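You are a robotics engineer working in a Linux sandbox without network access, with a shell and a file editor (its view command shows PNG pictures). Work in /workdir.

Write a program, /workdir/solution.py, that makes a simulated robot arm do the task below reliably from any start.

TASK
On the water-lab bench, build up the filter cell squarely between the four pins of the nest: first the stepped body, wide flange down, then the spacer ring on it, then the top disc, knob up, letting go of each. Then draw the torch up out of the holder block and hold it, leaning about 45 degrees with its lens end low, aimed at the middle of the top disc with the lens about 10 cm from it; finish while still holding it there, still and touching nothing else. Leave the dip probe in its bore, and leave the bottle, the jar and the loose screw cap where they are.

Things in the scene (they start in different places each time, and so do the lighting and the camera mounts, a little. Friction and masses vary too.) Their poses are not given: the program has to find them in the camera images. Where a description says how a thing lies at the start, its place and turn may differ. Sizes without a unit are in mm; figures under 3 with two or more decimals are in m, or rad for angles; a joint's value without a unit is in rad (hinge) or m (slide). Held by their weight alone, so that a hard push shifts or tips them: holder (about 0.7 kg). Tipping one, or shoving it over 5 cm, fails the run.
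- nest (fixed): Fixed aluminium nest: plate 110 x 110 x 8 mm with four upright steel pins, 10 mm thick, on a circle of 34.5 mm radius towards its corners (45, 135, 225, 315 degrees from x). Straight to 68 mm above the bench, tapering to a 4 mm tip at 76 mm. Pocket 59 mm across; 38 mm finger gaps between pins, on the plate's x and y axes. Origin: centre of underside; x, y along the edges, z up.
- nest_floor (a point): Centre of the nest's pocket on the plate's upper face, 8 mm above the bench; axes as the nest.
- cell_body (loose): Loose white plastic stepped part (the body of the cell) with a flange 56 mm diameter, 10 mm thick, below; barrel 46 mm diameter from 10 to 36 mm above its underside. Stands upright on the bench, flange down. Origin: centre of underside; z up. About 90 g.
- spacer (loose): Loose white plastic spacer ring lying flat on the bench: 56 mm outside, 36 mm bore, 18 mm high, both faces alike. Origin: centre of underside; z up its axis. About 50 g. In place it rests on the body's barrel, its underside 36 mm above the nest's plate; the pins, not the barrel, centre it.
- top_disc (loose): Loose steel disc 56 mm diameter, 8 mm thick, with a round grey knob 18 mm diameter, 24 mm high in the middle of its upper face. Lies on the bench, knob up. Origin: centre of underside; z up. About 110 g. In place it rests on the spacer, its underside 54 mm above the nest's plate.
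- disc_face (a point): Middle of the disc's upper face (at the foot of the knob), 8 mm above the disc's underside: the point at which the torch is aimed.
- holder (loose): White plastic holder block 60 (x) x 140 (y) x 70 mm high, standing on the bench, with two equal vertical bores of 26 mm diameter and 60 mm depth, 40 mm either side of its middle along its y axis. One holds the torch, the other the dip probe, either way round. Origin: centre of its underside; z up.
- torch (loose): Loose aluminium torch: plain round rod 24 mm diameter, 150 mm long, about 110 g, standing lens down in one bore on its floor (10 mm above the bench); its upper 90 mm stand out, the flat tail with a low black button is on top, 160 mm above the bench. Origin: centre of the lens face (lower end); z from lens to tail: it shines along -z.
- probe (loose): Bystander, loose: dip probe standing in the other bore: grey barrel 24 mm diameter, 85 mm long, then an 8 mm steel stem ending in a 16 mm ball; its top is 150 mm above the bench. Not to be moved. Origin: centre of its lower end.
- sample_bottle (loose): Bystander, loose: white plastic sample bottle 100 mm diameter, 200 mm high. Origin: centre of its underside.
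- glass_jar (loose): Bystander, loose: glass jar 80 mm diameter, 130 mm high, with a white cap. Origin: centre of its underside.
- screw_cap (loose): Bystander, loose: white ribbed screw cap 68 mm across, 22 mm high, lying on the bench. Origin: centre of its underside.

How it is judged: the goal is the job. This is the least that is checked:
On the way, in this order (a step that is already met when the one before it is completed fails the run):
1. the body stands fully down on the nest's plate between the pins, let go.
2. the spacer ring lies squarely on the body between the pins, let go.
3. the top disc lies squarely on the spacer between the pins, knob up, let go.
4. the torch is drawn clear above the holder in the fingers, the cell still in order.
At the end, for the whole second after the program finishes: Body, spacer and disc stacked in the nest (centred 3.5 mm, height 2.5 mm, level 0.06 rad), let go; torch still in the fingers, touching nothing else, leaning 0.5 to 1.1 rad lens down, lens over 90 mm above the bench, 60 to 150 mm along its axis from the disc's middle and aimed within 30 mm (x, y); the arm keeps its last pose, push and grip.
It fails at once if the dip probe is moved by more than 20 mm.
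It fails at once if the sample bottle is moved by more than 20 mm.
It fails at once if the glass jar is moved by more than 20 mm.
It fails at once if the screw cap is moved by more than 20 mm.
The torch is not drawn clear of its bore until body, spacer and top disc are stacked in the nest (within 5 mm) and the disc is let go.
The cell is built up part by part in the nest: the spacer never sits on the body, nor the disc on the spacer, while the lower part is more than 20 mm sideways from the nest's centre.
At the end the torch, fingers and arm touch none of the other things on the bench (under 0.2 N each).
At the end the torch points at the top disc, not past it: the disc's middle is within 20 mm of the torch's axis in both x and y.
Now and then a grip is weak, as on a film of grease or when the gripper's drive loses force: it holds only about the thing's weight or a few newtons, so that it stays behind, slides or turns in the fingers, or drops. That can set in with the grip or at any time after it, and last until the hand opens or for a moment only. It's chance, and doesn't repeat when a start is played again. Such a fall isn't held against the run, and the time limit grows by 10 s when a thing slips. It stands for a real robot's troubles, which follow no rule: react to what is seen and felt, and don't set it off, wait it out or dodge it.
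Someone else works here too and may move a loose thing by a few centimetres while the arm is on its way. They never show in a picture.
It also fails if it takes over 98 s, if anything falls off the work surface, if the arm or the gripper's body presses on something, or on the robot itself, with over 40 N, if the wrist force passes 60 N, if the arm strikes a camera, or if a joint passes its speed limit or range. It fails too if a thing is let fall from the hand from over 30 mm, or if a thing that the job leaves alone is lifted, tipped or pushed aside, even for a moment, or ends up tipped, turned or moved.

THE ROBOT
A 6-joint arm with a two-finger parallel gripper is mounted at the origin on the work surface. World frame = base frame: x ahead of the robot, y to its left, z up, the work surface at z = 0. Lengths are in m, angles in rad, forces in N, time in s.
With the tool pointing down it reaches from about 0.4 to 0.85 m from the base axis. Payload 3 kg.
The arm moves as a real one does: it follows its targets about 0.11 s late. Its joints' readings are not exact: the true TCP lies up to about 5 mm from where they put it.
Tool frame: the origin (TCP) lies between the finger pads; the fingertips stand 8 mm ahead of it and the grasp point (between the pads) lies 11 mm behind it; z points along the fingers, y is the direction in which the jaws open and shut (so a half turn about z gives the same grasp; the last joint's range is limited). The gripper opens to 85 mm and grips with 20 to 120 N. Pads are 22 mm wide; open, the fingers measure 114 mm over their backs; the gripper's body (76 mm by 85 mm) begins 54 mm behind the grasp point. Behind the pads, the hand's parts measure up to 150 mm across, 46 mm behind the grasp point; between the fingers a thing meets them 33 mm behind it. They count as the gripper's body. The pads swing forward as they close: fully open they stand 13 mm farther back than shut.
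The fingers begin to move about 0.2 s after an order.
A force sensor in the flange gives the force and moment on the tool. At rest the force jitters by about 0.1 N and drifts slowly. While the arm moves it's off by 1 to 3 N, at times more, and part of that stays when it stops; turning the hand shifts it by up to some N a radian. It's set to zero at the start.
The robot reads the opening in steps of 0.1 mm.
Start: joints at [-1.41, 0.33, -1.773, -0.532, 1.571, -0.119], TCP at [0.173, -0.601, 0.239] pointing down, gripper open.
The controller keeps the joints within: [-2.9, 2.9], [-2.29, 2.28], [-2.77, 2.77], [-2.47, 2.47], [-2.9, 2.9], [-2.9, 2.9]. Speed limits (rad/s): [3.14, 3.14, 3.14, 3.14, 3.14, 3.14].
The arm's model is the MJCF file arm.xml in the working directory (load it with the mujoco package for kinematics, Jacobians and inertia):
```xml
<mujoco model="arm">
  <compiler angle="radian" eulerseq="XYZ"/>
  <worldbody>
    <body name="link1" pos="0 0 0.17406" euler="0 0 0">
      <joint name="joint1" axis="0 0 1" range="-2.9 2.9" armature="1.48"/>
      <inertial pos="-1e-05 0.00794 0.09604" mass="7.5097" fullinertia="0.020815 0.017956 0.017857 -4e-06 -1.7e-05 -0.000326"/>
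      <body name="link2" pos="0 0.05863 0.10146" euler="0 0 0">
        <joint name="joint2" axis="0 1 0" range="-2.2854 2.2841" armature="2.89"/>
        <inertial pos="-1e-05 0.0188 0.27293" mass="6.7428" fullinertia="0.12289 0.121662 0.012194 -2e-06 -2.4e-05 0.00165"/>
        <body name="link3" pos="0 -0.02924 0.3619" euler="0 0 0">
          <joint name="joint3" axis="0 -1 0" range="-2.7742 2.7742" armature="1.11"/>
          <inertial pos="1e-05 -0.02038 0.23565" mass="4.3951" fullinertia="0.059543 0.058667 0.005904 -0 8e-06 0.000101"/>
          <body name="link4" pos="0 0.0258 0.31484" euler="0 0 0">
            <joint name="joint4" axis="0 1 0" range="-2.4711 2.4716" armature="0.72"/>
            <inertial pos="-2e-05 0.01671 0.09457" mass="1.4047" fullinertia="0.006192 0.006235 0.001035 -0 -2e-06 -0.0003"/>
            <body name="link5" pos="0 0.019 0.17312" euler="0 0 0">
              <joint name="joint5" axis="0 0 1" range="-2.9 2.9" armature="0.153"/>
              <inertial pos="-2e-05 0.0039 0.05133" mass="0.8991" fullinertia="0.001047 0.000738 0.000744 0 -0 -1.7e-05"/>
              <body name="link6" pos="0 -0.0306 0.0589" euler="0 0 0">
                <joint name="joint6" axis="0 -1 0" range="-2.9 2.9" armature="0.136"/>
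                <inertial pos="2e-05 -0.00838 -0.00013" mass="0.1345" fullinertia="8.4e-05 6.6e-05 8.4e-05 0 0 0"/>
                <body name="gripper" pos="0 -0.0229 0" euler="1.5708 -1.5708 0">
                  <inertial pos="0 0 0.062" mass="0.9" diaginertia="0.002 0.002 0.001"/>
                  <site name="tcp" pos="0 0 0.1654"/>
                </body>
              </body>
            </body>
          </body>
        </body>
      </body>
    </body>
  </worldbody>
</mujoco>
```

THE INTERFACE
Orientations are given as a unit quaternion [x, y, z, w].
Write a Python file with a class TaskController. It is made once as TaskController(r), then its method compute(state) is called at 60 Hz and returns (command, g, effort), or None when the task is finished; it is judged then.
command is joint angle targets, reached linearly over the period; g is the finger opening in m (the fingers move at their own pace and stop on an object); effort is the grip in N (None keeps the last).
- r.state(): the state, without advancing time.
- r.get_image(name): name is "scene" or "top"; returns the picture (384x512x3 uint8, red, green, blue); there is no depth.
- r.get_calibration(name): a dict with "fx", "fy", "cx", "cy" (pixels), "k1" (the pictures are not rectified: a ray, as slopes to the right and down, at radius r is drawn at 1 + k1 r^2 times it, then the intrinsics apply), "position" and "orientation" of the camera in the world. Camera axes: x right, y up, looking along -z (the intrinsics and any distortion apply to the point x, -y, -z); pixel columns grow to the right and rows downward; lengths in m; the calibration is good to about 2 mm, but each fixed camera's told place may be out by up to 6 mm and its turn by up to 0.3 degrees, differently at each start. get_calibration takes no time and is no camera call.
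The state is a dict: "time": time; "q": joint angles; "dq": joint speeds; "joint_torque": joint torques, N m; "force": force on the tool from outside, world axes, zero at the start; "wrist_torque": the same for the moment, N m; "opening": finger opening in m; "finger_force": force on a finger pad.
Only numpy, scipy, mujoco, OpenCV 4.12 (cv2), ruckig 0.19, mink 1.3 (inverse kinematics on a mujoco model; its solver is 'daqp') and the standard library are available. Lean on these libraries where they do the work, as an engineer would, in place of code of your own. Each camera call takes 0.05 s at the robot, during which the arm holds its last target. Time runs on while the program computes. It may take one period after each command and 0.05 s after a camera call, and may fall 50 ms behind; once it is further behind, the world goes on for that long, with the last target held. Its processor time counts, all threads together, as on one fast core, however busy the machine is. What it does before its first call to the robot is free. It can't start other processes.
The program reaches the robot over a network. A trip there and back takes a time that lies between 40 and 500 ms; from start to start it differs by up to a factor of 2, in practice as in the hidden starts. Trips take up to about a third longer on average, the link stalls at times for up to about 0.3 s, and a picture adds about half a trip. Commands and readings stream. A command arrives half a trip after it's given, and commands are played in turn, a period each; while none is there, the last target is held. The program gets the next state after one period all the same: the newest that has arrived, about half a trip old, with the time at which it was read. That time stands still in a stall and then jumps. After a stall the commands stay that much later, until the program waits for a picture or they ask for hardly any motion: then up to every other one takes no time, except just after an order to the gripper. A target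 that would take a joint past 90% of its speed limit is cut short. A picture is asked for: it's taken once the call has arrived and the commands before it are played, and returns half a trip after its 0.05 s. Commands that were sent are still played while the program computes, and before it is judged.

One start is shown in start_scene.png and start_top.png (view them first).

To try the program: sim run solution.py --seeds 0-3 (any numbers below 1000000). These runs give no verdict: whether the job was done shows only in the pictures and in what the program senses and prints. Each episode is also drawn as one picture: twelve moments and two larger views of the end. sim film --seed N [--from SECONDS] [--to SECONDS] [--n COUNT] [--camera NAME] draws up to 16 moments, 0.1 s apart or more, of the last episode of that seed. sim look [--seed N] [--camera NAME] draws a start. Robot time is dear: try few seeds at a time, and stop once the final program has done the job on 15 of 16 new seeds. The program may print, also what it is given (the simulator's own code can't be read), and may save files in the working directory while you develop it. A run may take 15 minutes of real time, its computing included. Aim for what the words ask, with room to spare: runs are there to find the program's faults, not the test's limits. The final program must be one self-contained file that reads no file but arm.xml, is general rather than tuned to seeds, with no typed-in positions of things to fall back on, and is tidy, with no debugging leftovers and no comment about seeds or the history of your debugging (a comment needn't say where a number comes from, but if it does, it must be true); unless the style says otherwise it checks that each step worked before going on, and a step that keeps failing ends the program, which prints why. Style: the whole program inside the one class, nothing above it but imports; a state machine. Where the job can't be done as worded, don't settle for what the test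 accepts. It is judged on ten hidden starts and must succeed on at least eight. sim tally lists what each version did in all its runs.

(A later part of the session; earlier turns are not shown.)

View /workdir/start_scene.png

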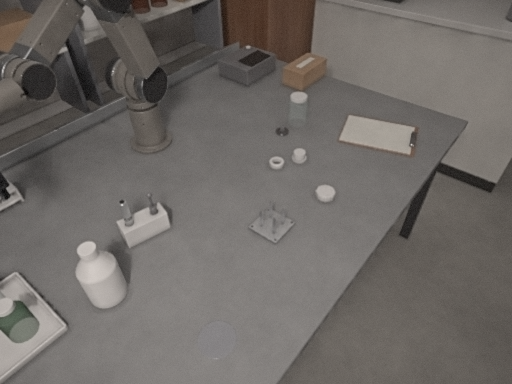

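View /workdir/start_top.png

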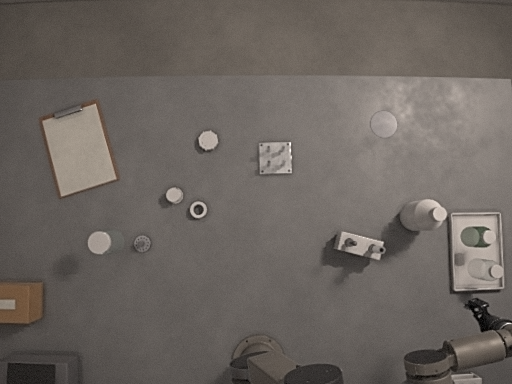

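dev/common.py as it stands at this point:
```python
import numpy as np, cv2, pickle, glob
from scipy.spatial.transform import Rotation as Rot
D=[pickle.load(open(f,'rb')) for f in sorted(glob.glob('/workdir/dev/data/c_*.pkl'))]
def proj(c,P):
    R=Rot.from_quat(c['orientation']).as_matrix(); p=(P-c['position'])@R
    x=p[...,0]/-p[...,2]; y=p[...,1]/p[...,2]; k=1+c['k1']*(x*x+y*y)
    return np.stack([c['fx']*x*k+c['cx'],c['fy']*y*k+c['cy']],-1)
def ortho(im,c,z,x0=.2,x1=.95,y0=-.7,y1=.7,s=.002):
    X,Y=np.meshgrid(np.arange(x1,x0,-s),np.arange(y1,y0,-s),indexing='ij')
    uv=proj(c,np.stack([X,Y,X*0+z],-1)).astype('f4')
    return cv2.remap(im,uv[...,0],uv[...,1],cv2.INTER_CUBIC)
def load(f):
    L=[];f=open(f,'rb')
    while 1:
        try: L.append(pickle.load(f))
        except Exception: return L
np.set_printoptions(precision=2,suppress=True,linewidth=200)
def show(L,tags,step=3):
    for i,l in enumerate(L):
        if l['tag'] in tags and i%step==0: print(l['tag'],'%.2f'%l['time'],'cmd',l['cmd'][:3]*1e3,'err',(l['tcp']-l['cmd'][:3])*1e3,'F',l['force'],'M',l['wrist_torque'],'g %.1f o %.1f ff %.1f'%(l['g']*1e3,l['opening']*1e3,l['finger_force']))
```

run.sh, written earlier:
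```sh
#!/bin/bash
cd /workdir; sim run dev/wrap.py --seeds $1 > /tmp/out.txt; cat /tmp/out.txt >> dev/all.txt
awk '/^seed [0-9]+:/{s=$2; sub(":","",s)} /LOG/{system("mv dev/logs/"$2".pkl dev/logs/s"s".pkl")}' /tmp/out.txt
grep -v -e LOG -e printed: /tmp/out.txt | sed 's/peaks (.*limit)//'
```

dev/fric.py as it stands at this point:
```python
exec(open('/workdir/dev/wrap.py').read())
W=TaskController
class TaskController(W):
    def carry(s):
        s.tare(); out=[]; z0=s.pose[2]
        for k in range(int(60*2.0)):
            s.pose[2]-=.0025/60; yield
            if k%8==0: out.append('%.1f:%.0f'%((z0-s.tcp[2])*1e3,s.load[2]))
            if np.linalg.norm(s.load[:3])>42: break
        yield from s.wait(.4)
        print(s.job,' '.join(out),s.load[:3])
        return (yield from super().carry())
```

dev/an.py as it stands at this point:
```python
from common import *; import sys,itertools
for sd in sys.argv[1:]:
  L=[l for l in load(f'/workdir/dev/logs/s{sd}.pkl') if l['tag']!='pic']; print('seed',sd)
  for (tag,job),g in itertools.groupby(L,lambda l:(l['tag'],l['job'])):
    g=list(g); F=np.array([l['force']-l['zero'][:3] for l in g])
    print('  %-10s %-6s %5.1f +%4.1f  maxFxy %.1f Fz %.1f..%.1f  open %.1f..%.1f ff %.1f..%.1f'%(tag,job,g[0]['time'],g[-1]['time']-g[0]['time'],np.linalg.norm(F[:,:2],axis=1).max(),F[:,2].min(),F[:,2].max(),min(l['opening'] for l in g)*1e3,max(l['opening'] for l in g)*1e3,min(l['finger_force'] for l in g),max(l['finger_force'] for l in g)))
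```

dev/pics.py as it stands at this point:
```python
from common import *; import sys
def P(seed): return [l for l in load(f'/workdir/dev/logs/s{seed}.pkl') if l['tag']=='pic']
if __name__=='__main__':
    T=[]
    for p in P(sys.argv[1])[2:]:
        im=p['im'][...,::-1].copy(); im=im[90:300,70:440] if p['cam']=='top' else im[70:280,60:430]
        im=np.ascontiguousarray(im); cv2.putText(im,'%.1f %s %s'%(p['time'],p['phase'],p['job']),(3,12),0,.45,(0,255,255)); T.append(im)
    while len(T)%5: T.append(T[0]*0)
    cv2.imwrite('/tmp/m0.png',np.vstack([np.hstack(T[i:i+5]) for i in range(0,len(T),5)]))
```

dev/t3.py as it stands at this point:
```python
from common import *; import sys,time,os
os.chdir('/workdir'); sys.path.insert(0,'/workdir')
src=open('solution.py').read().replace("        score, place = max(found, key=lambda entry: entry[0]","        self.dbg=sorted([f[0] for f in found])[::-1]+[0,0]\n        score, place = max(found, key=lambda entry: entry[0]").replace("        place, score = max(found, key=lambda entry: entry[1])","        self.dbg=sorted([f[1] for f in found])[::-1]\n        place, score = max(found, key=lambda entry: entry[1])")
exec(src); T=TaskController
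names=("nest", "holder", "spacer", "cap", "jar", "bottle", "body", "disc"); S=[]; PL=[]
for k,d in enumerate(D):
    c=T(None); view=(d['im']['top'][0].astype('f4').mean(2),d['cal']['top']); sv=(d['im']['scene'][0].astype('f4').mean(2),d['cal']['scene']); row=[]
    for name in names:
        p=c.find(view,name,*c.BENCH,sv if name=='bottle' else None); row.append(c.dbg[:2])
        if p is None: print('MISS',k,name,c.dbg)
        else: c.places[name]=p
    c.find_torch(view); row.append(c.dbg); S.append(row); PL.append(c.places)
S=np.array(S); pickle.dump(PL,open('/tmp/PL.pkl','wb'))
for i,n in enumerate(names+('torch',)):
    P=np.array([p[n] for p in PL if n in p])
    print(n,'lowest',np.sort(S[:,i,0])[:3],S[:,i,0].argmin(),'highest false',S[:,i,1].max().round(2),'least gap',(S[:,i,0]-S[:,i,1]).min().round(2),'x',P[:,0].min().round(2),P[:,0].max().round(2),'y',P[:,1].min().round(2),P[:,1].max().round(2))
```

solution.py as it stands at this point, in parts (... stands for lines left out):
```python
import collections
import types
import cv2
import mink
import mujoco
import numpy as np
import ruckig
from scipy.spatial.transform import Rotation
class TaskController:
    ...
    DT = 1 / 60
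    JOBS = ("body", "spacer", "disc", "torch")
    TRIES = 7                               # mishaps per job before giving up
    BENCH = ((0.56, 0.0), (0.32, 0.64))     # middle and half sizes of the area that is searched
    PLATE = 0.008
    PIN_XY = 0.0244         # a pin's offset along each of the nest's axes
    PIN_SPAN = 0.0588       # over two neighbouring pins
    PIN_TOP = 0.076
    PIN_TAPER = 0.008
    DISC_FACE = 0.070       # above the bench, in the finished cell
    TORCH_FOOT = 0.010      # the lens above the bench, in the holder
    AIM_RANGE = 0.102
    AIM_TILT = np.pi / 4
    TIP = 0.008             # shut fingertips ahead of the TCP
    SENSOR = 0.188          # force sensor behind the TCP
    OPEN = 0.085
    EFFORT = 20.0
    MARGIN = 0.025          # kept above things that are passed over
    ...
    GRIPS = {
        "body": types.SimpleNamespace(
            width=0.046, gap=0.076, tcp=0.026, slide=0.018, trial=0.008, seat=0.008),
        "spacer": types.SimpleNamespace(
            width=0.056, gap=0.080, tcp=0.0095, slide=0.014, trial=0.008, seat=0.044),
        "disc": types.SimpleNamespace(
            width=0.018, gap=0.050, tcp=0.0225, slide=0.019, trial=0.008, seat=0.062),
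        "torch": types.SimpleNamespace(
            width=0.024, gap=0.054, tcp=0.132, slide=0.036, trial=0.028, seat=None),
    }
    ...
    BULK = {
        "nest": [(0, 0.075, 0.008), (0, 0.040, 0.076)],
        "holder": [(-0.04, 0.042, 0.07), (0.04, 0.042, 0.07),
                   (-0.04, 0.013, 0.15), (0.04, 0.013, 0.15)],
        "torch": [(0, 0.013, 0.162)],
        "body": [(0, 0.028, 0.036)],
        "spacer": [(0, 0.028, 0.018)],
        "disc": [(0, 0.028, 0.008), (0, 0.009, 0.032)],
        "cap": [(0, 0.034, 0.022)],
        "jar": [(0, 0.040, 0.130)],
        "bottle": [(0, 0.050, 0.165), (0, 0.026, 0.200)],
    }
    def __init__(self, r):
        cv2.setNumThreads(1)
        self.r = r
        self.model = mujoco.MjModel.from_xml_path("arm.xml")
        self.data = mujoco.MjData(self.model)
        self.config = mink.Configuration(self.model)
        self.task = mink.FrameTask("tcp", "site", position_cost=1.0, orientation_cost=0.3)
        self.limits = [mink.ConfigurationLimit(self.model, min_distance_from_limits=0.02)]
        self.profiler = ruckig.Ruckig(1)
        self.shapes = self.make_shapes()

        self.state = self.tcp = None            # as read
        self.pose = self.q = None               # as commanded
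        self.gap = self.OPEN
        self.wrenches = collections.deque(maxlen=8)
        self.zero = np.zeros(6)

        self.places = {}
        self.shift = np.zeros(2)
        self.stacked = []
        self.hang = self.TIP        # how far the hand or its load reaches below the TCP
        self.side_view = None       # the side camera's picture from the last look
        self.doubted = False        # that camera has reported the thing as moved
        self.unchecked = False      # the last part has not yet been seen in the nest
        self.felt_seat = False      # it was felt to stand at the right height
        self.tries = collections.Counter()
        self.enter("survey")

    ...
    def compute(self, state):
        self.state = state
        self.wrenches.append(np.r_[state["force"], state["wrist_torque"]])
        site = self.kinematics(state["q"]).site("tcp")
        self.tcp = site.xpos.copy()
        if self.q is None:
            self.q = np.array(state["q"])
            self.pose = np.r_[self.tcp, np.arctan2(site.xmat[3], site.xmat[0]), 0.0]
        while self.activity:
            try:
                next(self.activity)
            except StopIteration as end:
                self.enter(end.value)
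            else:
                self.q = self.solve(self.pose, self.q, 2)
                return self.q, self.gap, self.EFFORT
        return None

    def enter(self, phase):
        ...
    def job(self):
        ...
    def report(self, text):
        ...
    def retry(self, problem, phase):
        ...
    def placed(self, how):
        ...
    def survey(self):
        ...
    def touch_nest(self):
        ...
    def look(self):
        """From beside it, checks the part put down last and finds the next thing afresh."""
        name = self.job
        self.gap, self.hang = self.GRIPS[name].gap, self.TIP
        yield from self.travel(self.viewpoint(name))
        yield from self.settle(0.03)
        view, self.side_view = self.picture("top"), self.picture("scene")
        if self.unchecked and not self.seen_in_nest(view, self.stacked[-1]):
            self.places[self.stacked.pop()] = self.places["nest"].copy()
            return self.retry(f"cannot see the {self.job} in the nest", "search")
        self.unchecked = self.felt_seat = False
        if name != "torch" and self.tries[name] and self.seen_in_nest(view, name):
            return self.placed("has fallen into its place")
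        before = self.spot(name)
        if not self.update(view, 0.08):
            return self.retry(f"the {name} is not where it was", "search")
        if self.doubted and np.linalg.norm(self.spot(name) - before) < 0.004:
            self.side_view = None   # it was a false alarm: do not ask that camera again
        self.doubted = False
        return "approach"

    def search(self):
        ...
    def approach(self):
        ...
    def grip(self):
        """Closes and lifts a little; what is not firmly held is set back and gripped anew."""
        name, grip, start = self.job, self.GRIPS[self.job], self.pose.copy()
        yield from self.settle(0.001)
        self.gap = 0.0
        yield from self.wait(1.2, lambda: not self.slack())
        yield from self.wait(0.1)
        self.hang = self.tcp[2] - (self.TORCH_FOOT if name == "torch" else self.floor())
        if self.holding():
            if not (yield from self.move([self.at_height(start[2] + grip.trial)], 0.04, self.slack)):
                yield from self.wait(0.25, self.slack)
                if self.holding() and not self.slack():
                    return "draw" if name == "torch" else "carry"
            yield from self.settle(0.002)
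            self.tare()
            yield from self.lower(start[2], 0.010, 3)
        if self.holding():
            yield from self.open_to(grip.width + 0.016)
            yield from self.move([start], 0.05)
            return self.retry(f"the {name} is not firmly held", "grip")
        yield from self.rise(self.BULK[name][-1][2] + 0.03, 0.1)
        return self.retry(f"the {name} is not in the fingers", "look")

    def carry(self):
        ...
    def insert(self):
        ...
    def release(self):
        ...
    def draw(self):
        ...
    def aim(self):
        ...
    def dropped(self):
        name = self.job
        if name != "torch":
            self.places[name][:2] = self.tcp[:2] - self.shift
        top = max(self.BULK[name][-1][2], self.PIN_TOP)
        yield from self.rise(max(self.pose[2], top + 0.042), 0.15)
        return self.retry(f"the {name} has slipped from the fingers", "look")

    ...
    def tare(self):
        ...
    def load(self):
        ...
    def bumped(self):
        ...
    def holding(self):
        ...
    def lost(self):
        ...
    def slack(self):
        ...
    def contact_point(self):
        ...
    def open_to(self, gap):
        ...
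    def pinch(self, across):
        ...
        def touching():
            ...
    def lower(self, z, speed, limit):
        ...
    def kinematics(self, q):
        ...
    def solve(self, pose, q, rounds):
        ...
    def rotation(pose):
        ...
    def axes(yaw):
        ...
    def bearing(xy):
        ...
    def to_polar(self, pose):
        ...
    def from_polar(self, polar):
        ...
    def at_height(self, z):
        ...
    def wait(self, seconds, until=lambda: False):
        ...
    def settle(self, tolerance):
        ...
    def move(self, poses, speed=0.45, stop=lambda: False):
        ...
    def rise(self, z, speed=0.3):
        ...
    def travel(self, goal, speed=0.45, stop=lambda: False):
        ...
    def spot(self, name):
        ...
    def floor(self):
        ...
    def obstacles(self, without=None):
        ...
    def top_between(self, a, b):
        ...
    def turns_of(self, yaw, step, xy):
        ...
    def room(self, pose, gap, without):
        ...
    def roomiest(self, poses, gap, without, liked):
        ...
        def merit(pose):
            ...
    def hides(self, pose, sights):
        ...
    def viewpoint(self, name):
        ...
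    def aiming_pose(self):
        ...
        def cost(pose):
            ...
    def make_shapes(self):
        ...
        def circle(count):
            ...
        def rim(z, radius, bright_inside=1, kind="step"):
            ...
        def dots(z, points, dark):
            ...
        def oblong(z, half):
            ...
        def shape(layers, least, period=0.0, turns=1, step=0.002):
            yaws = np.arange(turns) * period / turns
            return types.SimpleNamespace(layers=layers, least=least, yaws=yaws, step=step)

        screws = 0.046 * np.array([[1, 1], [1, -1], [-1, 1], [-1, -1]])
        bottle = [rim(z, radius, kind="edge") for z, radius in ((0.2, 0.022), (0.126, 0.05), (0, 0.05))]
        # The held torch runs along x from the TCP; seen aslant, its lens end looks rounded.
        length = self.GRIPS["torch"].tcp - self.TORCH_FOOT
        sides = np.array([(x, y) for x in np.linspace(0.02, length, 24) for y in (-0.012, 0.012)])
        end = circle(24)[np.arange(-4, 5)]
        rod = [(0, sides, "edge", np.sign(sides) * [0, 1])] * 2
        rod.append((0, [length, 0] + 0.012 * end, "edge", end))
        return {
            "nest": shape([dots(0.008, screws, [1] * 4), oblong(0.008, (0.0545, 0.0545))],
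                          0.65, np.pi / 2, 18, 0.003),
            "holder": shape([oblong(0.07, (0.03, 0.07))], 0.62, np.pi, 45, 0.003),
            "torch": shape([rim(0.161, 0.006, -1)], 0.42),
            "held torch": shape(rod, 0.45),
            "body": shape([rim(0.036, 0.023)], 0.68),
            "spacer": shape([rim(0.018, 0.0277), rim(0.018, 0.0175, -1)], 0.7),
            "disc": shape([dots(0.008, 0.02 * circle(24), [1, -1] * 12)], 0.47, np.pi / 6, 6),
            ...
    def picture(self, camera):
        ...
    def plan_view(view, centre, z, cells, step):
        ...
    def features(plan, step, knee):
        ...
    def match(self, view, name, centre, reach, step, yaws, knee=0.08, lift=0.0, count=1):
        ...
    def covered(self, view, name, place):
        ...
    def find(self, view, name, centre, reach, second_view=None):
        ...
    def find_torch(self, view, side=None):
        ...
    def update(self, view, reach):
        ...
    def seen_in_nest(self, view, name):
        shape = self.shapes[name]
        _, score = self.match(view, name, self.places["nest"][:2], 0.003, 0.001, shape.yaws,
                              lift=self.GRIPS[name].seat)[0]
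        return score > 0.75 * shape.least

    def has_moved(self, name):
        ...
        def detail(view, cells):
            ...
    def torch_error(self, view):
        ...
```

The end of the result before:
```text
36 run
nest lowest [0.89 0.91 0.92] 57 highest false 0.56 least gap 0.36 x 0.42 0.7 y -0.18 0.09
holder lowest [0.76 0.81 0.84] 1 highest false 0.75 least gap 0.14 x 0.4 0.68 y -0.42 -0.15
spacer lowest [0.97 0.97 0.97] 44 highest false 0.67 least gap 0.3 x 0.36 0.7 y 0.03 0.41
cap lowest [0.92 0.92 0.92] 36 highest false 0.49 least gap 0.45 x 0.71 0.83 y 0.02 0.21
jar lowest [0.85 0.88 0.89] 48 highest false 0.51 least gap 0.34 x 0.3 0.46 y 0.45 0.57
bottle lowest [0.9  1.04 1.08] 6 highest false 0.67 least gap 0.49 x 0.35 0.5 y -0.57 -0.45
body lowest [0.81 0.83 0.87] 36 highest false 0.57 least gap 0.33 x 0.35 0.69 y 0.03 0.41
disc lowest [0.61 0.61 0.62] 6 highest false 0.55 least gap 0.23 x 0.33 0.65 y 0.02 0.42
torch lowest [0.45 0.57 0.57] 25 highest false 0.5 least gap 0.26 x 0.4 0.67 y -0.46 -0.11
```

```bash
cd /workdir; sed -i 's/shape(\[rim(0.161, 0.006, -1)\], 0.42)/shape([rim(0.161, 0.006, -1)], 0.35)/; s/\* 12)\], 0.47, np.pi/* 12)], 0.5, np.pi/; s/score > 0.75 \* shape.least/score > 0.72 * shape.least/' solution.py
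cat > dev/drop.py <<'E'
exec(open('/workdir/dev/wrap.py').read())
W=TaskController
class TaskController(W):
    did=set(); n=0
    def compute(s,st):
        out=super().compute(st)
        if out is None: return None
        if not hasattr(s,'plan'):
            rng=np.random.default_rng(int(s.id)); s.plan=dict(zip(s.JOBS,rng.permutation([.2,.11,.0]))); print(s.plan)
        if s.job in s.plan and s.job not in s.did:
            d=s.plan[s.job]
            if s.phase=='insert' or s.phase=='carry' and s.tcp[2]>.08 and np.linalg.norm(s.pose[:2]-s.spot('nest'))<d:
                s.did.add(s.job); s.n=30; print('DROP',s.job,st['time'])
        if s.n>0:
            s.n-=1; return out[0],(s.GRIPS[s.job].width+.008 if s.n>18 else 0),out[2]
        return out
E
sed 's/dev\/wrap.py/${2:-dev\/wrap.py}/' -i dev/run.sh; dev/run.sh 20-22 dev/drop.py
```

```text
seed 20: ran (29.72 s, 0.54 s of it while the program computed)
  : {'wrist_N': 20.15, 'joint_speed': 0.51}; upsets: ['cell_body was moved 26 mm at 3.5 s']
    {'body': np.float64(0.11), 'spacer': np.float64(0.0), 'disc': np.float64(0.2)}
     15.0 s  the nest is felt [2.2 7.5] mm from where seen
    DROP body 21.2167
     21.9 s  the body has slipped from the fingers; trying again
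     22.7 s  the body is not where it was; trying again
     28.0 s  giving up: the body is nowhere to be seen the right way up
seed 21: ran (80.85 s, 0.64 s of it while the program computed)
  : {'wrist_N': 41.23, 'joint_speed': 0.51}
    {'body': np.float64(0.11), 'spacer': np.float64(0.2), 'disc': np.float64(0.0)}
     15.0 s  the nest is felt [-5.4 -1.5] mm from where seen
    DROP body 21.2417
     21.9 s  the body has slipped from the fingers; trying again
     22.6 s  the body is not where it was; trying again
     38.0 s  body set down +6.5 mm from its expected height
     44.7 s  the spacer is not firmly held; trying again
    DROP spacer 47.6333
     48.2 s  the spacer has slipped from the fingers; trying again
    DROP disc 67.175
     67.8 s  the disc has slipped from the fingers; trying again
     68.6 s  the disc has fallen into its place
     79.5 s  the cell is built and the torch is aimed
seed 22: ran (74.53 s, 0.39 s of it while the program computed)
  : {'wrist_N': 24.43, 'joint_speed': 0.51}
    {'body': np.float64(0.0), 'spacer': np.float64(0.11), 'disc': np.float64(0.2)}
     15.7 s  the nest is felt [5.5 4.8] mm from where seen
    DROP body 24.4083
     25.1 s  the body has slipped from the fingers; trying again
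     25.8 s  the body has fallen into its place
    DROP spacer 32.2667
     33.2 s  the spacer has slipped from the fingers; trying again
     44.3 s  spacer set down -1.2 mm from its expected height
    DROP disc 51.4667
     52.4 s  the disc has slipped from the fingers; trying again
     61.8 s  disc set down +3.4 mm from its expected height
     73.1 s  the cell is built and the torch is aimed
seed 20 drawn, picture: /workdir/pics/film_84_20.png
seed 21 drawn, picture: /workdir/pics/film_84_21.png
seed 22 drawn, picture: /workdir/pics/film_84_22.png
3 run
```

```bash
cd /workdir/dev; cat > pz.py <<'E'
from common import *; import sys
T=[]
for a in sys.argv[1:]:
    sd,t=a.split(':'); P=[l for l in load(f'logs/s{sd}.pkl') if l['tag']=='pic' and l['time']>=float(t)-.05]
    for cam in ('top','scene'):
        p=[q for q in P if q['cam']==cam]
        if not p: T.append(T[-1]*0); continue
        p=p[0]; u=proj(p['cal'],np.r_[p['places']['nest'][:2]+[0,.05],.02])
        im=cv2.resize(cv2.getRectSubPix(p['im'][...,::-1].copy(),(150,110),tuple(map(float,u))),None,fx=3,fy=3,interpolation=cv2.INTER_CUBIC); cv2.putText(im,'%s %.1f'%(sd,p['time']),(3,14),0,.5,(0,255,255)); T.append(im)
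while len(T)%4: T.append(T[0]*0)
cv2.imwrite('/tmp/m0.png',np.vstack([np.hstack(T[i:i+4]) for i in range(0,len(T),4)]))
E
python pz.py 20:22 20:24 21:22 21:24 21:26 21:48.3 22:33.3 22:52.5; python an.py 21 22
```

View /tmp/m0.png

```text
seed 21
  survey     body     0.0 + 0.0  maxFxy 0.0 Fz 0.0..0.0  open 85.3..85.3 ff 0.0..0.0
  touch_nest body     0.0 +15.0  maxFxy 30.1 Fz -2.4..29.0  open 64.3..85.3 ff 0.0..14.7
  look       body    15.0 + 1.2  maxFxy 2.1 Fz -2.3..1.6  open 75.5..85.1 ff 0.0..0.0
  approach   body    16.3 + 2.3  maxFxy 2.6 Fz -1.4..1.8  open 76.0..76.0 ff 0.0..0.0
  grip       body    18.6 + 1.4  maxFxy 3.1 Fz -1.4..5.5  open 45.2..76.0 ff 0.0..21.1
  carry      body    20.0 + 1.9  maxFxy 2.9 Fz -3.0..1.7  open 38.3..54.0 ff 0.0..20.7
  look       body    21.9 + 0.7  maxFxy 4.1 Fz -1.0..1.0  open 0.0..58.1 ff 0.0..0.0
  search     body    22.6 + 3.1  maxFxy 3.5 Fz -1.1..2.0  open 60.5..76.0 ff 0.0..0.0
  look       body    25.7 + 2.0  maxFxy 3.9 Fz -0.9..2.1  open 76.0..76.0 ff 0.0..0.0
  approach   body    27.7 + 2.2  maxFxy 2.9 Fz -1.3..2.2  open 76.0..76.0 ff 0.0..0.0
  grip       body    29.9 + 1.6  maxFxy 3.0 Fz -1.5..10.0  open 45.2..76.0 ff 0.0..21.3
  carry      body    31.4 + 1.7  maxFxy 3.5 Fz -2.2..1.3  open 44.7..45.4 ff 8.3..23.9
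  insert     body    33.1 + 4.9  maxFxy 2.7 Fz -0.7..13.5  open 44.7..44.7 ff 23.7..24.7
  release    body    38.0 + 1.1  maxFxy 4.5 Fz -0.3..20.8  open 44.7..60.1 ff 0.0..25.3
  look       spacer  39.2 + 1.3  maxFxy 2.6 Fz 0.2..2.5  open 60.1..79.9 ff 0.0..0.0
  approach   spacer  40.5 + 2.7  maxFxy 2.3 Fz -0.2..3.7  open 79.9..79.9 ff 0.0..0.0
  grip       spacer  43.2 + 2.6  maxFxy 1.6 Fz -3.4..11.1  open 54.1..79.9 ff 0.0..22.4
  carry      spacer  45.8 + 2.4  maxFxy 2.8 Fz -4.4..-0.4  open 49.7..64.0 ff 0.0..21.2
  look       spacer  48.2 + 0.8  maxFxy 3.1 Fz -2.9..-0.9  open 3.7..74.1 ff 0.0..0.0
  approach   spacer  49.0 + 2.1  maxFxy 3.1 Fz -3.0..2.0  open 76.3..79.9 ff 0.0..0.0
  grip       spacer  51.1 + 1.3  maxFxy 2.3 Fz -1.1..6.1  open 54.2..79.9 ff 0.0..21.3
  carry      spacer  52.5 + 1.6  maxFxy 3.1 Fz -1.9..1.3  open 54.2..54.2 ff 21.3..21.3
  insert     spacer  54.1 + 4.3  maxFxy 1.4 Fz -0.2..5.6  open 54.2..54.2 ff 21.3..21.7
  release    spacer  58.4 + 1.0  maxFxy 2.4 Fz -0.5..8.8  open 54.2..70.0 ff 0.0..22.0
  look       disc    59.5 + 0.9  maxFxy 2.2 Fz -0.6..2.3  open 50.0..70.0 ff 0.0..0.0
  approach   disc    60.4 + 2.2  maxFxy 2.3 Fz -0.4..2.5  open 50.0..50.0 ff 0.0..0.0
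  grip       disc    62.6 + 2.4  maxFxy 2.9 Fz -1.6..7.8  open 16.9..50.0 ff 0.0..22.1
  carry      disc    65.0 + 2.1  maxFxy 2.6 Fz -3.4..1.2  open 16.9..16.9 ff 21.5..21.5
  insert     disc    67.2 + 0.3  maxFxy 0.7 Fz -1.2..1.1  open 16.9..20.4 ff 0.0..21.5
  dropped    disc    67.5 + 0.3  maxFxy 0.8 Fz -0.4..1.7  open 1.6..26.0 ff 0.0..0.0
  look       disc    67.8 + 0.8  maxFxy 2.4 Fz 0.0..2.1  open 0.0..50.0 ff 0.0..0.0
  look       torch   68.6 + 1.6  maxFxy 2.1 Fz -0.8..4.1  open 50.0..54.0 ff 0.0..0.0
  approach   torch   70.2 + 2.4  maxFxy 2.3 Fz -0.9..2.1  open 54.0..54.0 ff 0.0..0.0
  grip       torch   72.6 + 2.2  maxFxy 5.6 Fz -2.8..0.6  open 23.4..54.0 ff 0.0..22.2
  draw       torch   74.8 + 1.7  maxFxy 1.9 Fz -4.2..-0.3  open 23.4..23.4 ff 19.6..20.4
  aim        torch   76.5 + 2.9  maxFxy 3.3 Fz -2.5..3.5  open 23.4..23.4 ff 20.3..20.5
  done       torch   79.5 + 0.0  maxFxy 2.1 Fz 0.4..0.4  open 23.4..23.4 ff 20.5..20.5
seed 22
  survey     body     0.0 + 0.0  maxFxy 0.0 Fz 0.0..0.0  open 85.3..85.3 ff 0.0..0.0
  touch_nest body     0.0 +15.7  maxFxy 19.8 Fz -2.1..16.3  open 64.5..85.3 ff 0.0..9.2
  look       body    15.7 + 2.0  maxFxy 2.5 Fz -2.0..1.7  open 75.1..85.1 ff 0.0..0.0
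  approach   body    17.7 + 2.4  maxFxy 2.3 Fz -1.5..2.8  open 76.0..76.0 ff 0.0..0.0
  grip       body    20.1 + 1.4  maxFxy 2.3 Fz -0.5..10.0  open 45.2..76.0 ff 0.0..21.2
  carry      body    21.5 + 2.9  maxFxy 3.4 Fz -2.1..2.2  open 44.9..45.6 ff 9.1..26.6
  insert     body    24.4 + 0.4  maxFxy 0.9 Fz 0.1..2.0  open 44.9..50.7 ff 0.0..24.6
  dropped    body    24.8 + 0.3  maxFxy 1.1 Fz 1.2..2.0  open 34.5..54.0 ff 0.0..0.0
  look       body    25.1 + 0.7  maxFxy 2.0 Fz -0.2..2.0  open 0.0..61.8 ff 0.0..0.0
  look       spacer  25.8 + 1.2  maxFxy 2.7 Fz 0.2..2.4  open 65.3..79.9 ff 0.0..0.0
  approach   spacer  27.1 + 2.3  maxFxy 2.6 Fz -0.7..3.0  open 79.9..79.9 ff 0.0..0.0
  grip       spacer  29.4 + 1.4  maxFxy 3.7 Fz -1.2..18.5  open 55.7..79.9 ff 0.0..21.4
  carry      spacer  30.8 + 2.1  maxFxy 3.7 Fz -2.3..1.3  open 49.7..64.0 ff 0.0..21.4
  dropped    spacer  32.9 + 0.3  maxFxy 2.9 Fz -1.0..0.9  open 0.6..47.1 ff 0.0..0.0
  look       spacer  33.2 + 0.8  maxFxy 4.1 Fz -1.2..1.6  open 0.0..68.9 ff 0.0..0.0
  approach   spacer  34.0 + 2.1  maxFxy 3.7 Fz -1.0..1.4  open 71.1..79.9 ff 0.0..0.0
  grip       spacer  36.1 + 1.6  maxFxy 2.2 Fz -1.3..6.0  open 54.7..79.9 ff 0.0..21.2
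  carry      spacer  37.7 + 1.6  maxFxy 1.8 Fz -2.4..1.5  open 54.7..54.7 ff 21.2..21.2
  insert     spacer  39.3 + 4.9  maxFxy 1.7 Fz -0.7..3.8  open 54.7..54.7 ff 21.2..21.5
  release    spacer  44.3 + 1.0  maxFxy 1.9 Fz -0.9..5.7  open 54.7..70.0 ff 0.0..21.6
  look       disc    45.3 + 1.0  maxFxy 2.7 Fz -0.8..1.6  open 50.0..70.0 ff 0.0..0.0
  approach   disc    46.4 + 2.5  maxFxy 2.9 Fz -0.8..1.9  open 50.0..50.0 ff 0.0..0.0
  grip       disc    48.8 + 1.7  maxFxy 1.6 Fz -2.6..0.6  open 16.9..50.0 ff 0.0..21.7
  carry      disc    50.5 + 1.9  maxFxy 5.4 Fz -3.7..0.8  open 8.9..26.0 ff 0.0..21.7
  look       disc    52.4 + 1.0  maxFxy 3.1 Fz -1.3..2.2  open 0.0..50.0 ff 0.0..0.0
  approach   disc    53.4 + 2.1  maxFxy 2.9 Fz -0.7..2.0  open 50.0..50.0 ff 0.0..0.0
  grip       disc    55.6 + 1.9  maxFxy 2.0 Fz -1.5..6.3  open 16.9..50.0 ff 0.0..22.2
  carry      disc    57.5 + 1.6  maxFxy 3.8 Fz -2.7..1.0  open 16.9..16.9 ff 21.5..21.6
  insert     disc    59.2 + 2.5  maxFxy 2.6 Fz -0.5..11.4  open 16.8..17.3 ff 10.7..24.4
  release    disc    61.8 + 0.8  maxFxy 4.3 Fz -0.3..17.2  open 16.8..31.9 ff 0.0..24.9
  look       torch   62.6 + 0.9  maxFxy 2.4 Fz -0.3..2.6  open 31.9..54.0 ff 0.0..0.0
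  approach   torch   63.5 + 2.4  maxFxy 4.3 Fz -1.6..2.8  open 54.0..54.0 ff 0.0..0.0
  grip       torch   66.0 + 2.1  maxFxy 3.6 Fz -3.3..0.1  open 23.4..54.0 ff 0.0..20.3
  draw       torch   68.1 + 1.7  maxFxy 3.8 Fz -4.1..-1.1  open 23.4..23.4 ff 19.6..20.2
  aim        torch   69.9 + 3.3  maxFxy 3.8 Fz -4.2..-0.6  open 23.4..23.4 ff 20.2..20.4
  done       torch   73.1 + 0.0  maxFxy 1.9 Fz -2.6..-2.6  open 23.4..23.4 ff 20.4..20.4
```

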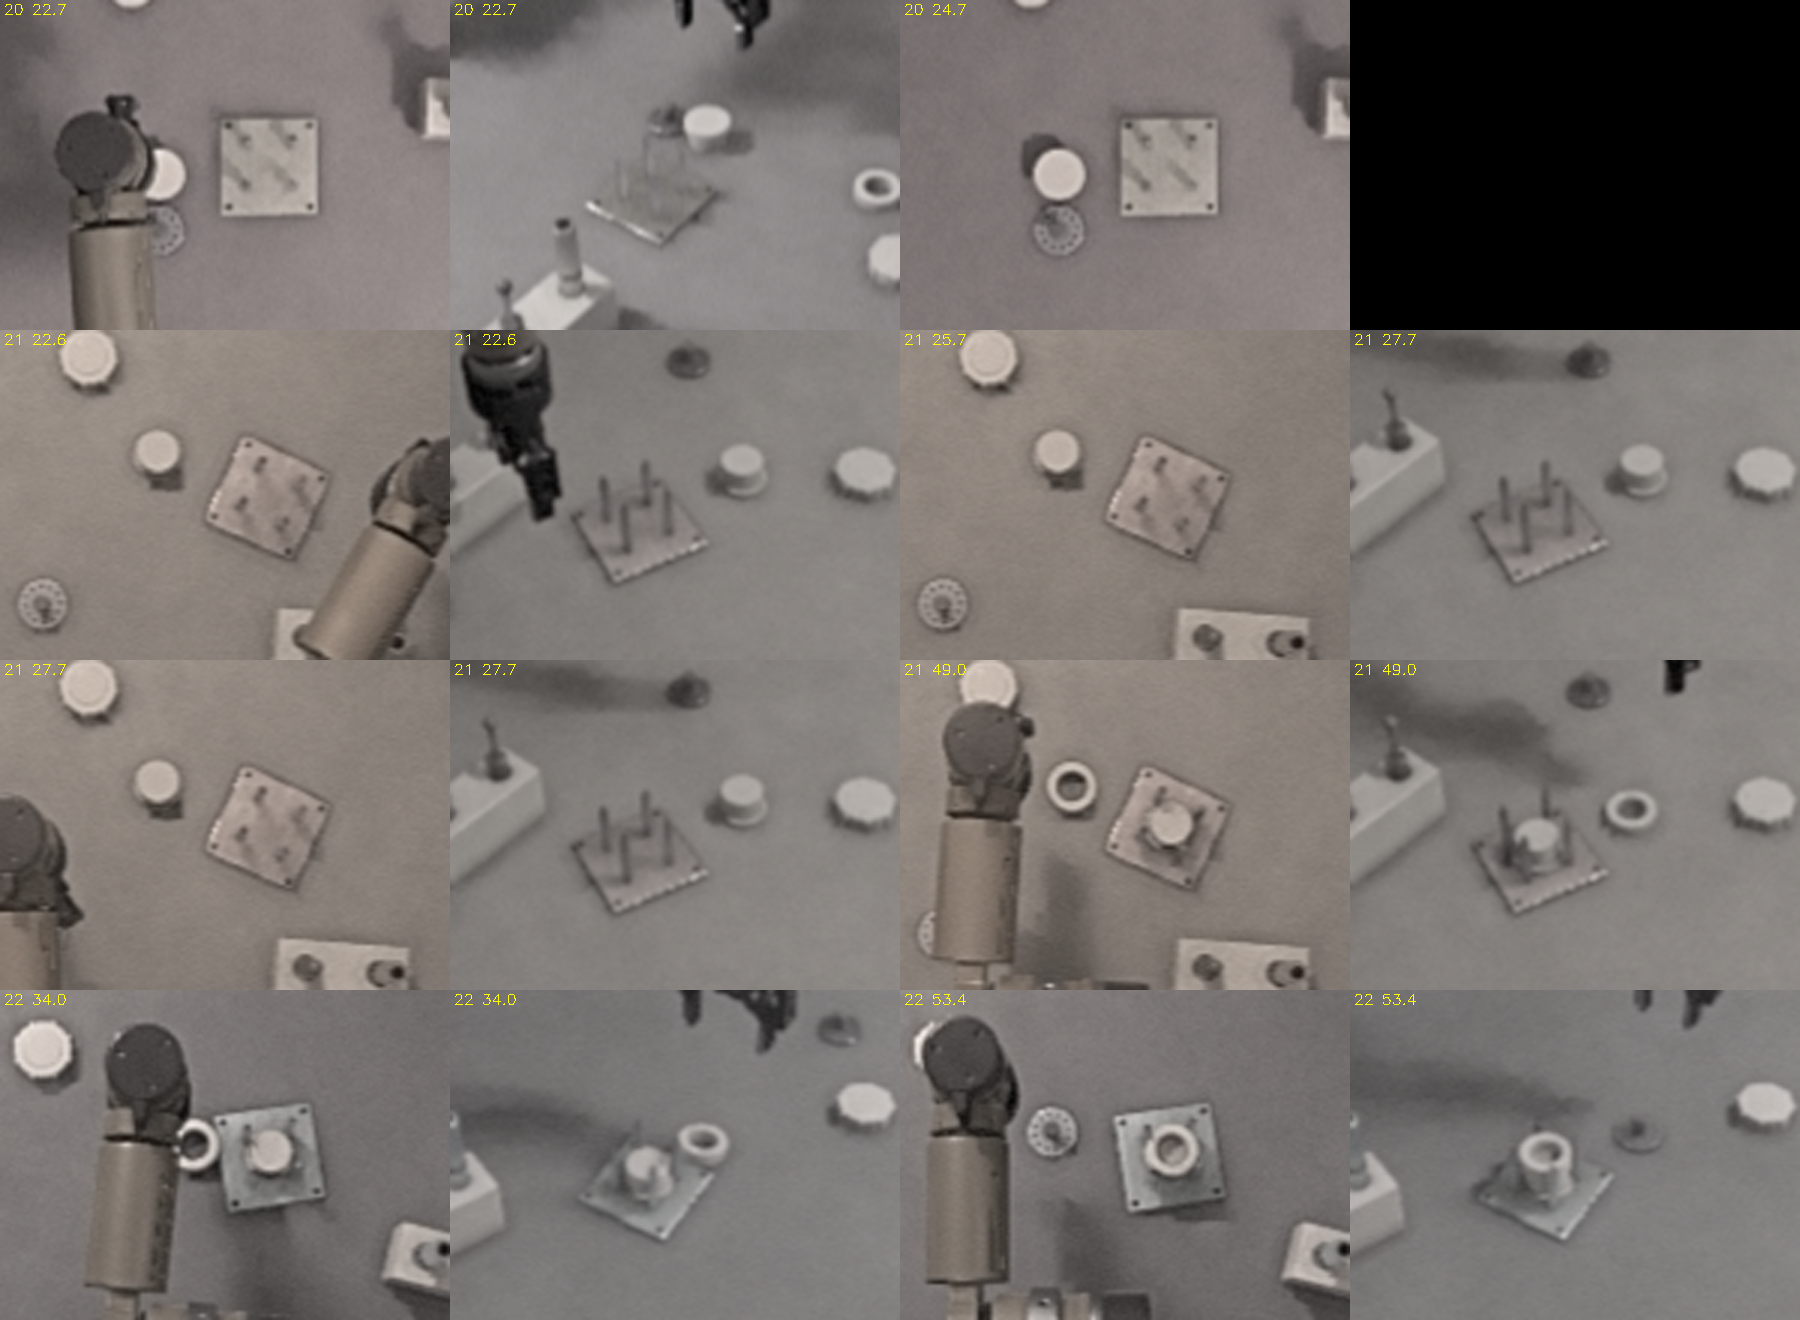

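```bash
cd /workdir; python - <<'E'
s=open('solution.py').read()
def rep(a,b):
    global s
    assert a in s,a
    s=s.replace(a,b)
rep('''        self.tcp = site.xpos.copy()
''','''        self.tcp = site.xpos.copy()
        if state["finger_force"] > 0.2:
            self.last_held = self.tcp
''')
rep('''        self.side_view = None       #''','''        self.last_held = None       # the TCP when the fingers last felt something
        self.side_view = None       #''')
rep('''        if name != "torch":
            self.places[name][:2] = self.tcp[:2] - self.shift
        top = max(self.BULK[name][-1][2], self.PIN_TOP)
        yield from self.rise(max(self.pose[2], top + 0.042), 0.15)
''','''        if name != "torch":
            # It flies on a little, though not as far as the hand.
            self.places[name][:2] = 0.7 * self.last_held[:2] + 0.3 * self.pose[:2] - self.shift
        top = max(self.BULK[name][-1][2], self.PIN_TOP)
        yield from self.rise(max(self.pose[2], top + 0.042), 0.15)
''')
rep('''        if self.holding():
            yield from self.open_to(grip.width + 0.016)
            yield from self.move([start], 0.05)
            return self.retry(f"the {name} is not firmly held", "grip")
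''','''        if self.holding():
            yield from self.open_to(grip.width + 0.016)
            yield from self.move([start], 0.05)
            return self.retry(f"the {name} is not firmly held", "grip")
        yield from self.open_to(grip.gap)
''')
rep('''        if name != "torch" and self.tries[name] and self.seen_in_nest(view, name):
            return self.placed("has fallen into its place")
        before = self.spot(name)
''','''        before = self.spot(name)
        by_nest = name != "torch" and np.linalg.norm(before - self.spot("nest")) < 0.08
        if by_nest and self.seen_in_nest(view, name):
            return self.placed("has fallen into its place")
''')
open('solution.py','w').write(s)
E
cat > dev/t7.py <<'E'
from common import *; import sys,time,os,types
os.chdir('/workdir'); sys.path.insert(0,'/workdir'); from solution import TaskController as T
PL=pickle.load(open('/tmp/PL.pkl','rb')); rows=[]
for k,(d,pl) in enumerate(zip(D,PL)):
    c=T(types.SimpleNamespace(get_calibration=lambda n:d['cal'][n])); c.places={a:b.copy() for a,b in pl.items()}
    c.q=np.array([-1.41,0.33,-1.773,-0.532,1.571,-0.119]); c.pose=np.array([.1725,-.6005,.2387,-1.291,0]); Q=[c.q]; rooms=[]; path=[]; hid=0; err=0
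    def run(g,wo=None,chk=True):
        global err
        for i,_ in enumerate(g):
            c.q=c.solve(c.pose,c.q,2); Q.append(c.q); err=max(err,np.linalg.norm(c.kinematics(c.q).site('tcp').xpos-c.pose[:3]))
            if chk and i%4==0: path.append(c.room(c.pose,c.gap,wo))
    n=c.places['nest']; f=min(c.turns_of(n[2],np.pi/2,n),key=lambda y:abs(y-c.bearing(n)))
    for y in (f,f+np.pi/2):
        p=np.r_[n[:2]+.0244*c.axes(y)[0],.09,y,0]; run(c.travel(p) if y==f else c.move([p]),'nest'); run(c.rise(.055),'nest'); rooms.append(c.room(c.pose,.085,'nest')); run(c.rise(.09),'nest')
    for name in c.JOBS:
        g=c.GRIPS[name]; c.gap=g.gap; c.hang=c.TIP; h0=c.hides; last=[]
        c.hides=lambda p,s:(last.append(h0(p,s)),last[-1])[1]; v=c.viewpoint(name); del c.hides; hid+=last[-1]
        run(c.travel(v),'nest'); xy=c.spot(name)
        dn=c.roomiest([[*xy,g.tcp,y,0] for y in c.turns_of(0,np.pi/18,xy)],g.gap,name,c.bearing(xy-n[:2])); rooms.append(c.room(dn,g.gap,name))
        run(c.travel(np.r_[xy,c.BULK[name][-1][2]+.075,dn[3:]])); run(c.move([dn],.14),name,False); c.hang=g.tcp-(.01 if name=='torch' else 0); c.gap=g.width
        if name=='torch': break
        a=c.roomiest([[*n[:2],g.seat+c.hang,y,0] for y in c.turns_of(n[2],np.pi/2,n)],g.width+.014,'nest',np.pi/2); rooms.append(c.room(a,g.width+.014,'nest'))
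        z=a[2]; a[2]=.088+c.hang; run(c.travel(a,.35),name); run(c.rise(z),chk=False); run(c.rise(.118),chk=False); del c.places[name]; c.stacked.append(name)
    run(c.rise(.211+c.hang),chk=False); goal=c.aiming_pose(); run(c.move([np.r_[goal[:2],max(c.pose[2],goal[2]+.05),goal[3:]],goal],.3),'torch'); rooms.append(c.room(goal,.024,'torch'))
    Q=np.array(Q); r=dict(rooms=np.array(rooms)*1e3,path=min(path)*1e3,hid=hid,err=err*1e3,vmax=np.abs(np.diff(Q,axis=0)).max()*60,lo=Q.min(0),hi=Q.max(0),fin=Q[-1]); rows.append(r)
    if r['rooms'].min()<12 or r['path']<10 or hid or err>.001: print(k,r['rooms'].round(0),round(r['path']),hid,r['err'])
print('rooms min',np.min([r['rooms'] for r in rows],0),'v',max(r['vmax'] for r in rows),np.min([r['lo'] for r in rows],0),np.max([r['hi'] for r in rows],0)); print(np.min([r['fin'] for r in rows],0),np.max([r['fin'] for r in rows],0))
E
cd dev; python t7.py
```

```text
0 [154. 184.  78. 159.  32. 162.  81. 174.   1.  70.] 10 0 0.00022542205960592943
1 [ 63.  68.  42.  51.  75.  57. 116.  80.   2.  77.] 10 0 0.0003304486468198368
2 [ 58. 105.  49.  79. 167.  89.  99.  95.   3.  55.] 10 0 0.00024312989064751128
3 [ 61.  77.  31.  91. 116.  97.  51. 109.   3.  53.] 10 0 0.0002335486985845497
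4 [ 91. 153. 111. 124.  62. 131. 103. 142.   2.  73.] 9 0 0.00019256754909662167
5 [ 91. 107.  51. 128.  32. 131. 168. 145.   1. 135.] 10 0 0.0002387597629835946
6 [100.  85.  32. 101.  74. 101.  42. 128.   3.  87.] 10 0 0.00025688105528344317
7 [ 99.  48.  55.  70.  42. 166. 111. 176.   1.  82.] 9 0 0.0002576050029007597
8 [ 70.  73. 134.  92.  59.  95.  76. 132.   2. 171.] 10 0 0.0003087390034674886
9 [149. 130.  32. 136.  25. 138. 166. 165.   3. 127.] 10 0 0.000197274265802579
10 [41. 88. 10. 62. 66. 68. 88. 81.  2. 66.] 10 0 0.00021377984271023776
11 [ 70.  96. 142. 109.  61. 115. 173. 175.   3.  77.] 10 0 0.0005239162284277998
12 [ 54.  78.  53.  65.  48.  70. 138.  94.   2. 150.] 10 0 0.0002351304328358307
13 [ 47.  72.  56.  85.  69.  91. 137. 102.   2. 126.] 10 0 0.00017879889865179426
14 [173. 169.  30. 150.  85. 152. 223. 168.   2. 109.] 9 0 0.00021693844174476752
15 [ 59.  68. 103.  49.  55.  56. 142.  78.   3.  86.] 10 0 0.00017281974993807117
16 [124. 141. 137. 159.  34. 164. 174. 190.   2.  80.] 10 0 0.0002221526458383569
17 [125.  83.  59. 106. 147. 144.  68. 167.   3. 180.] 10 0 0.00022619045375064112
18 [ 43.  51.  37.  69.  73.  73. 119.  95.   1. 163.] 9 0 0.0002374524325322449
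19 [128. 136.  80. 158.  53. 167.  64. 179.   3.  74.] 10 0 0.0002090375927370066
20 [105.  90.  70.  68.  28.  74. 185.  93.   2.  90.] 10 0 0.00017690426410674735
21 [ 87.  71.  57.  86.  30.  92.  48. 114.   2.  79.] 10 0 0.00048292505230626044
22 [127. 128.  71. 106. 136. 109.  82. 127.   3.  59.] 10 0 0.0003702459231521404
23 [100. 131.  90. 116. 115. 125.  70. 135.   2.  68.] 10 0 0.0005511131823793958
24 [ 56.  86.  36.  72.  23. 193. 115. 209.   2.  85.] 10 0 0.0002549550966225398
25 [ 96.  39.  85.  41.  30.  47. 204. 138.  -0.  66.] 9 0 0.00026501213918383494
26 [ 53.  63. 107.  60.  20.  65.  42.  72.   3.  68.] 10 0 0.0002475444940460994
27 [ 59. 117.  67.  85. 143.  95. 149.  99.   2.  62.] 10 0 0.00026517856800098406
28 [137. 152.  32. 134.  54. 137. 139. 151.   2. 105.] 10 0 0.0002652930152118074
29 [ 77.  69.  86.  87. 157.  88.  50. 114.   3. 180.] 10 0 0.0002592512350995784
30 [ 62.  62.  82.  82.  36.  84. 155. 108.   3.  94.] 10 0 0.0002470893639695329
31 [144. 149. 100. 145.  36. 147. 210. 164.   2. 100.] 10 0 0.00028472656311212134
32 [ 48.  71.  49.  91.  55. 162. 145. 176.   2.  70.] 10 0 0.0001690781103077637
33 [ 82.  36.  94.  23.  36.  30. 202.  51.   3.  83.] 10 0 0.00017493828654896256
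34 [102. 125.  30. 135.  92. 168. 163. 182.   3.  72.] 10 0 0.00019320467013858925
35 [ 42.  50.  47.  32.  88.  41.  63.  60.   3. 133.] 10 0 0.00034246218942698286
36 [ 90. 133.  32. 119. 125. 127.  32. 136.   3.  64.] 10 0 0.00023724112395510645
37 [166. 133.  66. 152.  76. 153. 129. 177.   3.  86.] 10 0 0.0002764278375593263
38 [ 58.  54. 104.  40.  60.  48. 157.  71.   3. 125.] 9 0 0.0003187612396752773
39 [ 86.  57.  55.  80.  74. 126. 130. 153.   3. 151.] 9 0 0.00020645147184901618
40 [148. 159. 123. 145.  78. 148. 138. 163.   2.  71.] 10 0 0.00042653534752297147
41 [161. 127. 130. 149.  96. 185. 130. 202.   2. 175.] 10 0 0.00017340903359443316
42 [127.  71.  50.  86.  70.  88.  12. 156.   2.  86.] 10 0 0.00027249550776592456
43 [ 39.  58.  31.  73. 146.  79. 156.  95.   2. 104.] 9 0 0.00031844442343501923
44 [ 97. 104.  61. 126.  34. 128.  87. 152.   3. 154.] 10 0 0.00020426233160230137
45 [ 85. 104.  31. 125. 100. 128. 208. 140.   2.  71.] 10 0 0.000286149009561086
46 [ 87. 150.  67. 121.  93. 129. 141. 138.   3.  91.] 9 0 0.00025516839818549126
47 [162. 168.  57. 187.  61. 190. 114. 211.   2. 120.] 10 0 0.0001982201229850945
48 [ 88.  66.  31.  76.  72.  77. 122. 107.   3. 180.] 9 0 0.0004305653971887264
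49 [ 71.  77.  61.  98.  10. 127. 122. 138.   3.  56.] 9 0 0.0002632559522530824
50 [ 64.  80.  67.  60.  36.  66. 112.  87.   3.  85.] 10 0 0.00024829417243521815
51 [ 82. 123.  35.  93.  33. 102. 163. 109.   1.  59.] 10 0 0.00018960438609308365
52 [ 58.  56. 106.  52.  54.  55.  86.  87.   3. 180.] 10 0 0.0003875412350216434
53 [106. 114.  51. 113. 102. 112. 117. 140.   3.  58.] 10 0 0.00027854910461964016
54 [ 76. 113.  87.  97.  54. 102.  31. 117.   2. 113.] 10 0 0.0005058173129871397
55 [ 35.  52. 109.  66.  92.  72.  45.  90.   3. 125.] 9 0 0.0002734063188519695
56 [107. 112.  69. 132.  61. 135. 102. 156.   3. 100.] 10 0 0.00020227323473438833
57 [ 71.  81. 104.  96.  33.  99.  61. 127.   3.  67.] 10 0 0.00019250517123553382
58 [ 71.  66.  36.  84. 182.  86.  85. 111.   2. 154.] 9 0 0.0002771349075762965
59 [ 73. 124.  29.  93.  64. 103.  90. 111.   2.  75.] 9 0 0.00025464046630542514
rooms min [34.67 36.37  9.61 22.7  10.35 30.48 11.64 50.89 -0.36 53.2 ] v 1.7085345211988012 [-1.41 -0.31 -2.59 -1.76  1.5  -2.5 ] [ 0.82  0.95 -0.73  0.71  2.31  1.66]
[-1.01  0.18 -1.77 -0.18  2.02 -1.07] [-0.45  0.53 -1.37  0.38  2.31 -0.41]
```

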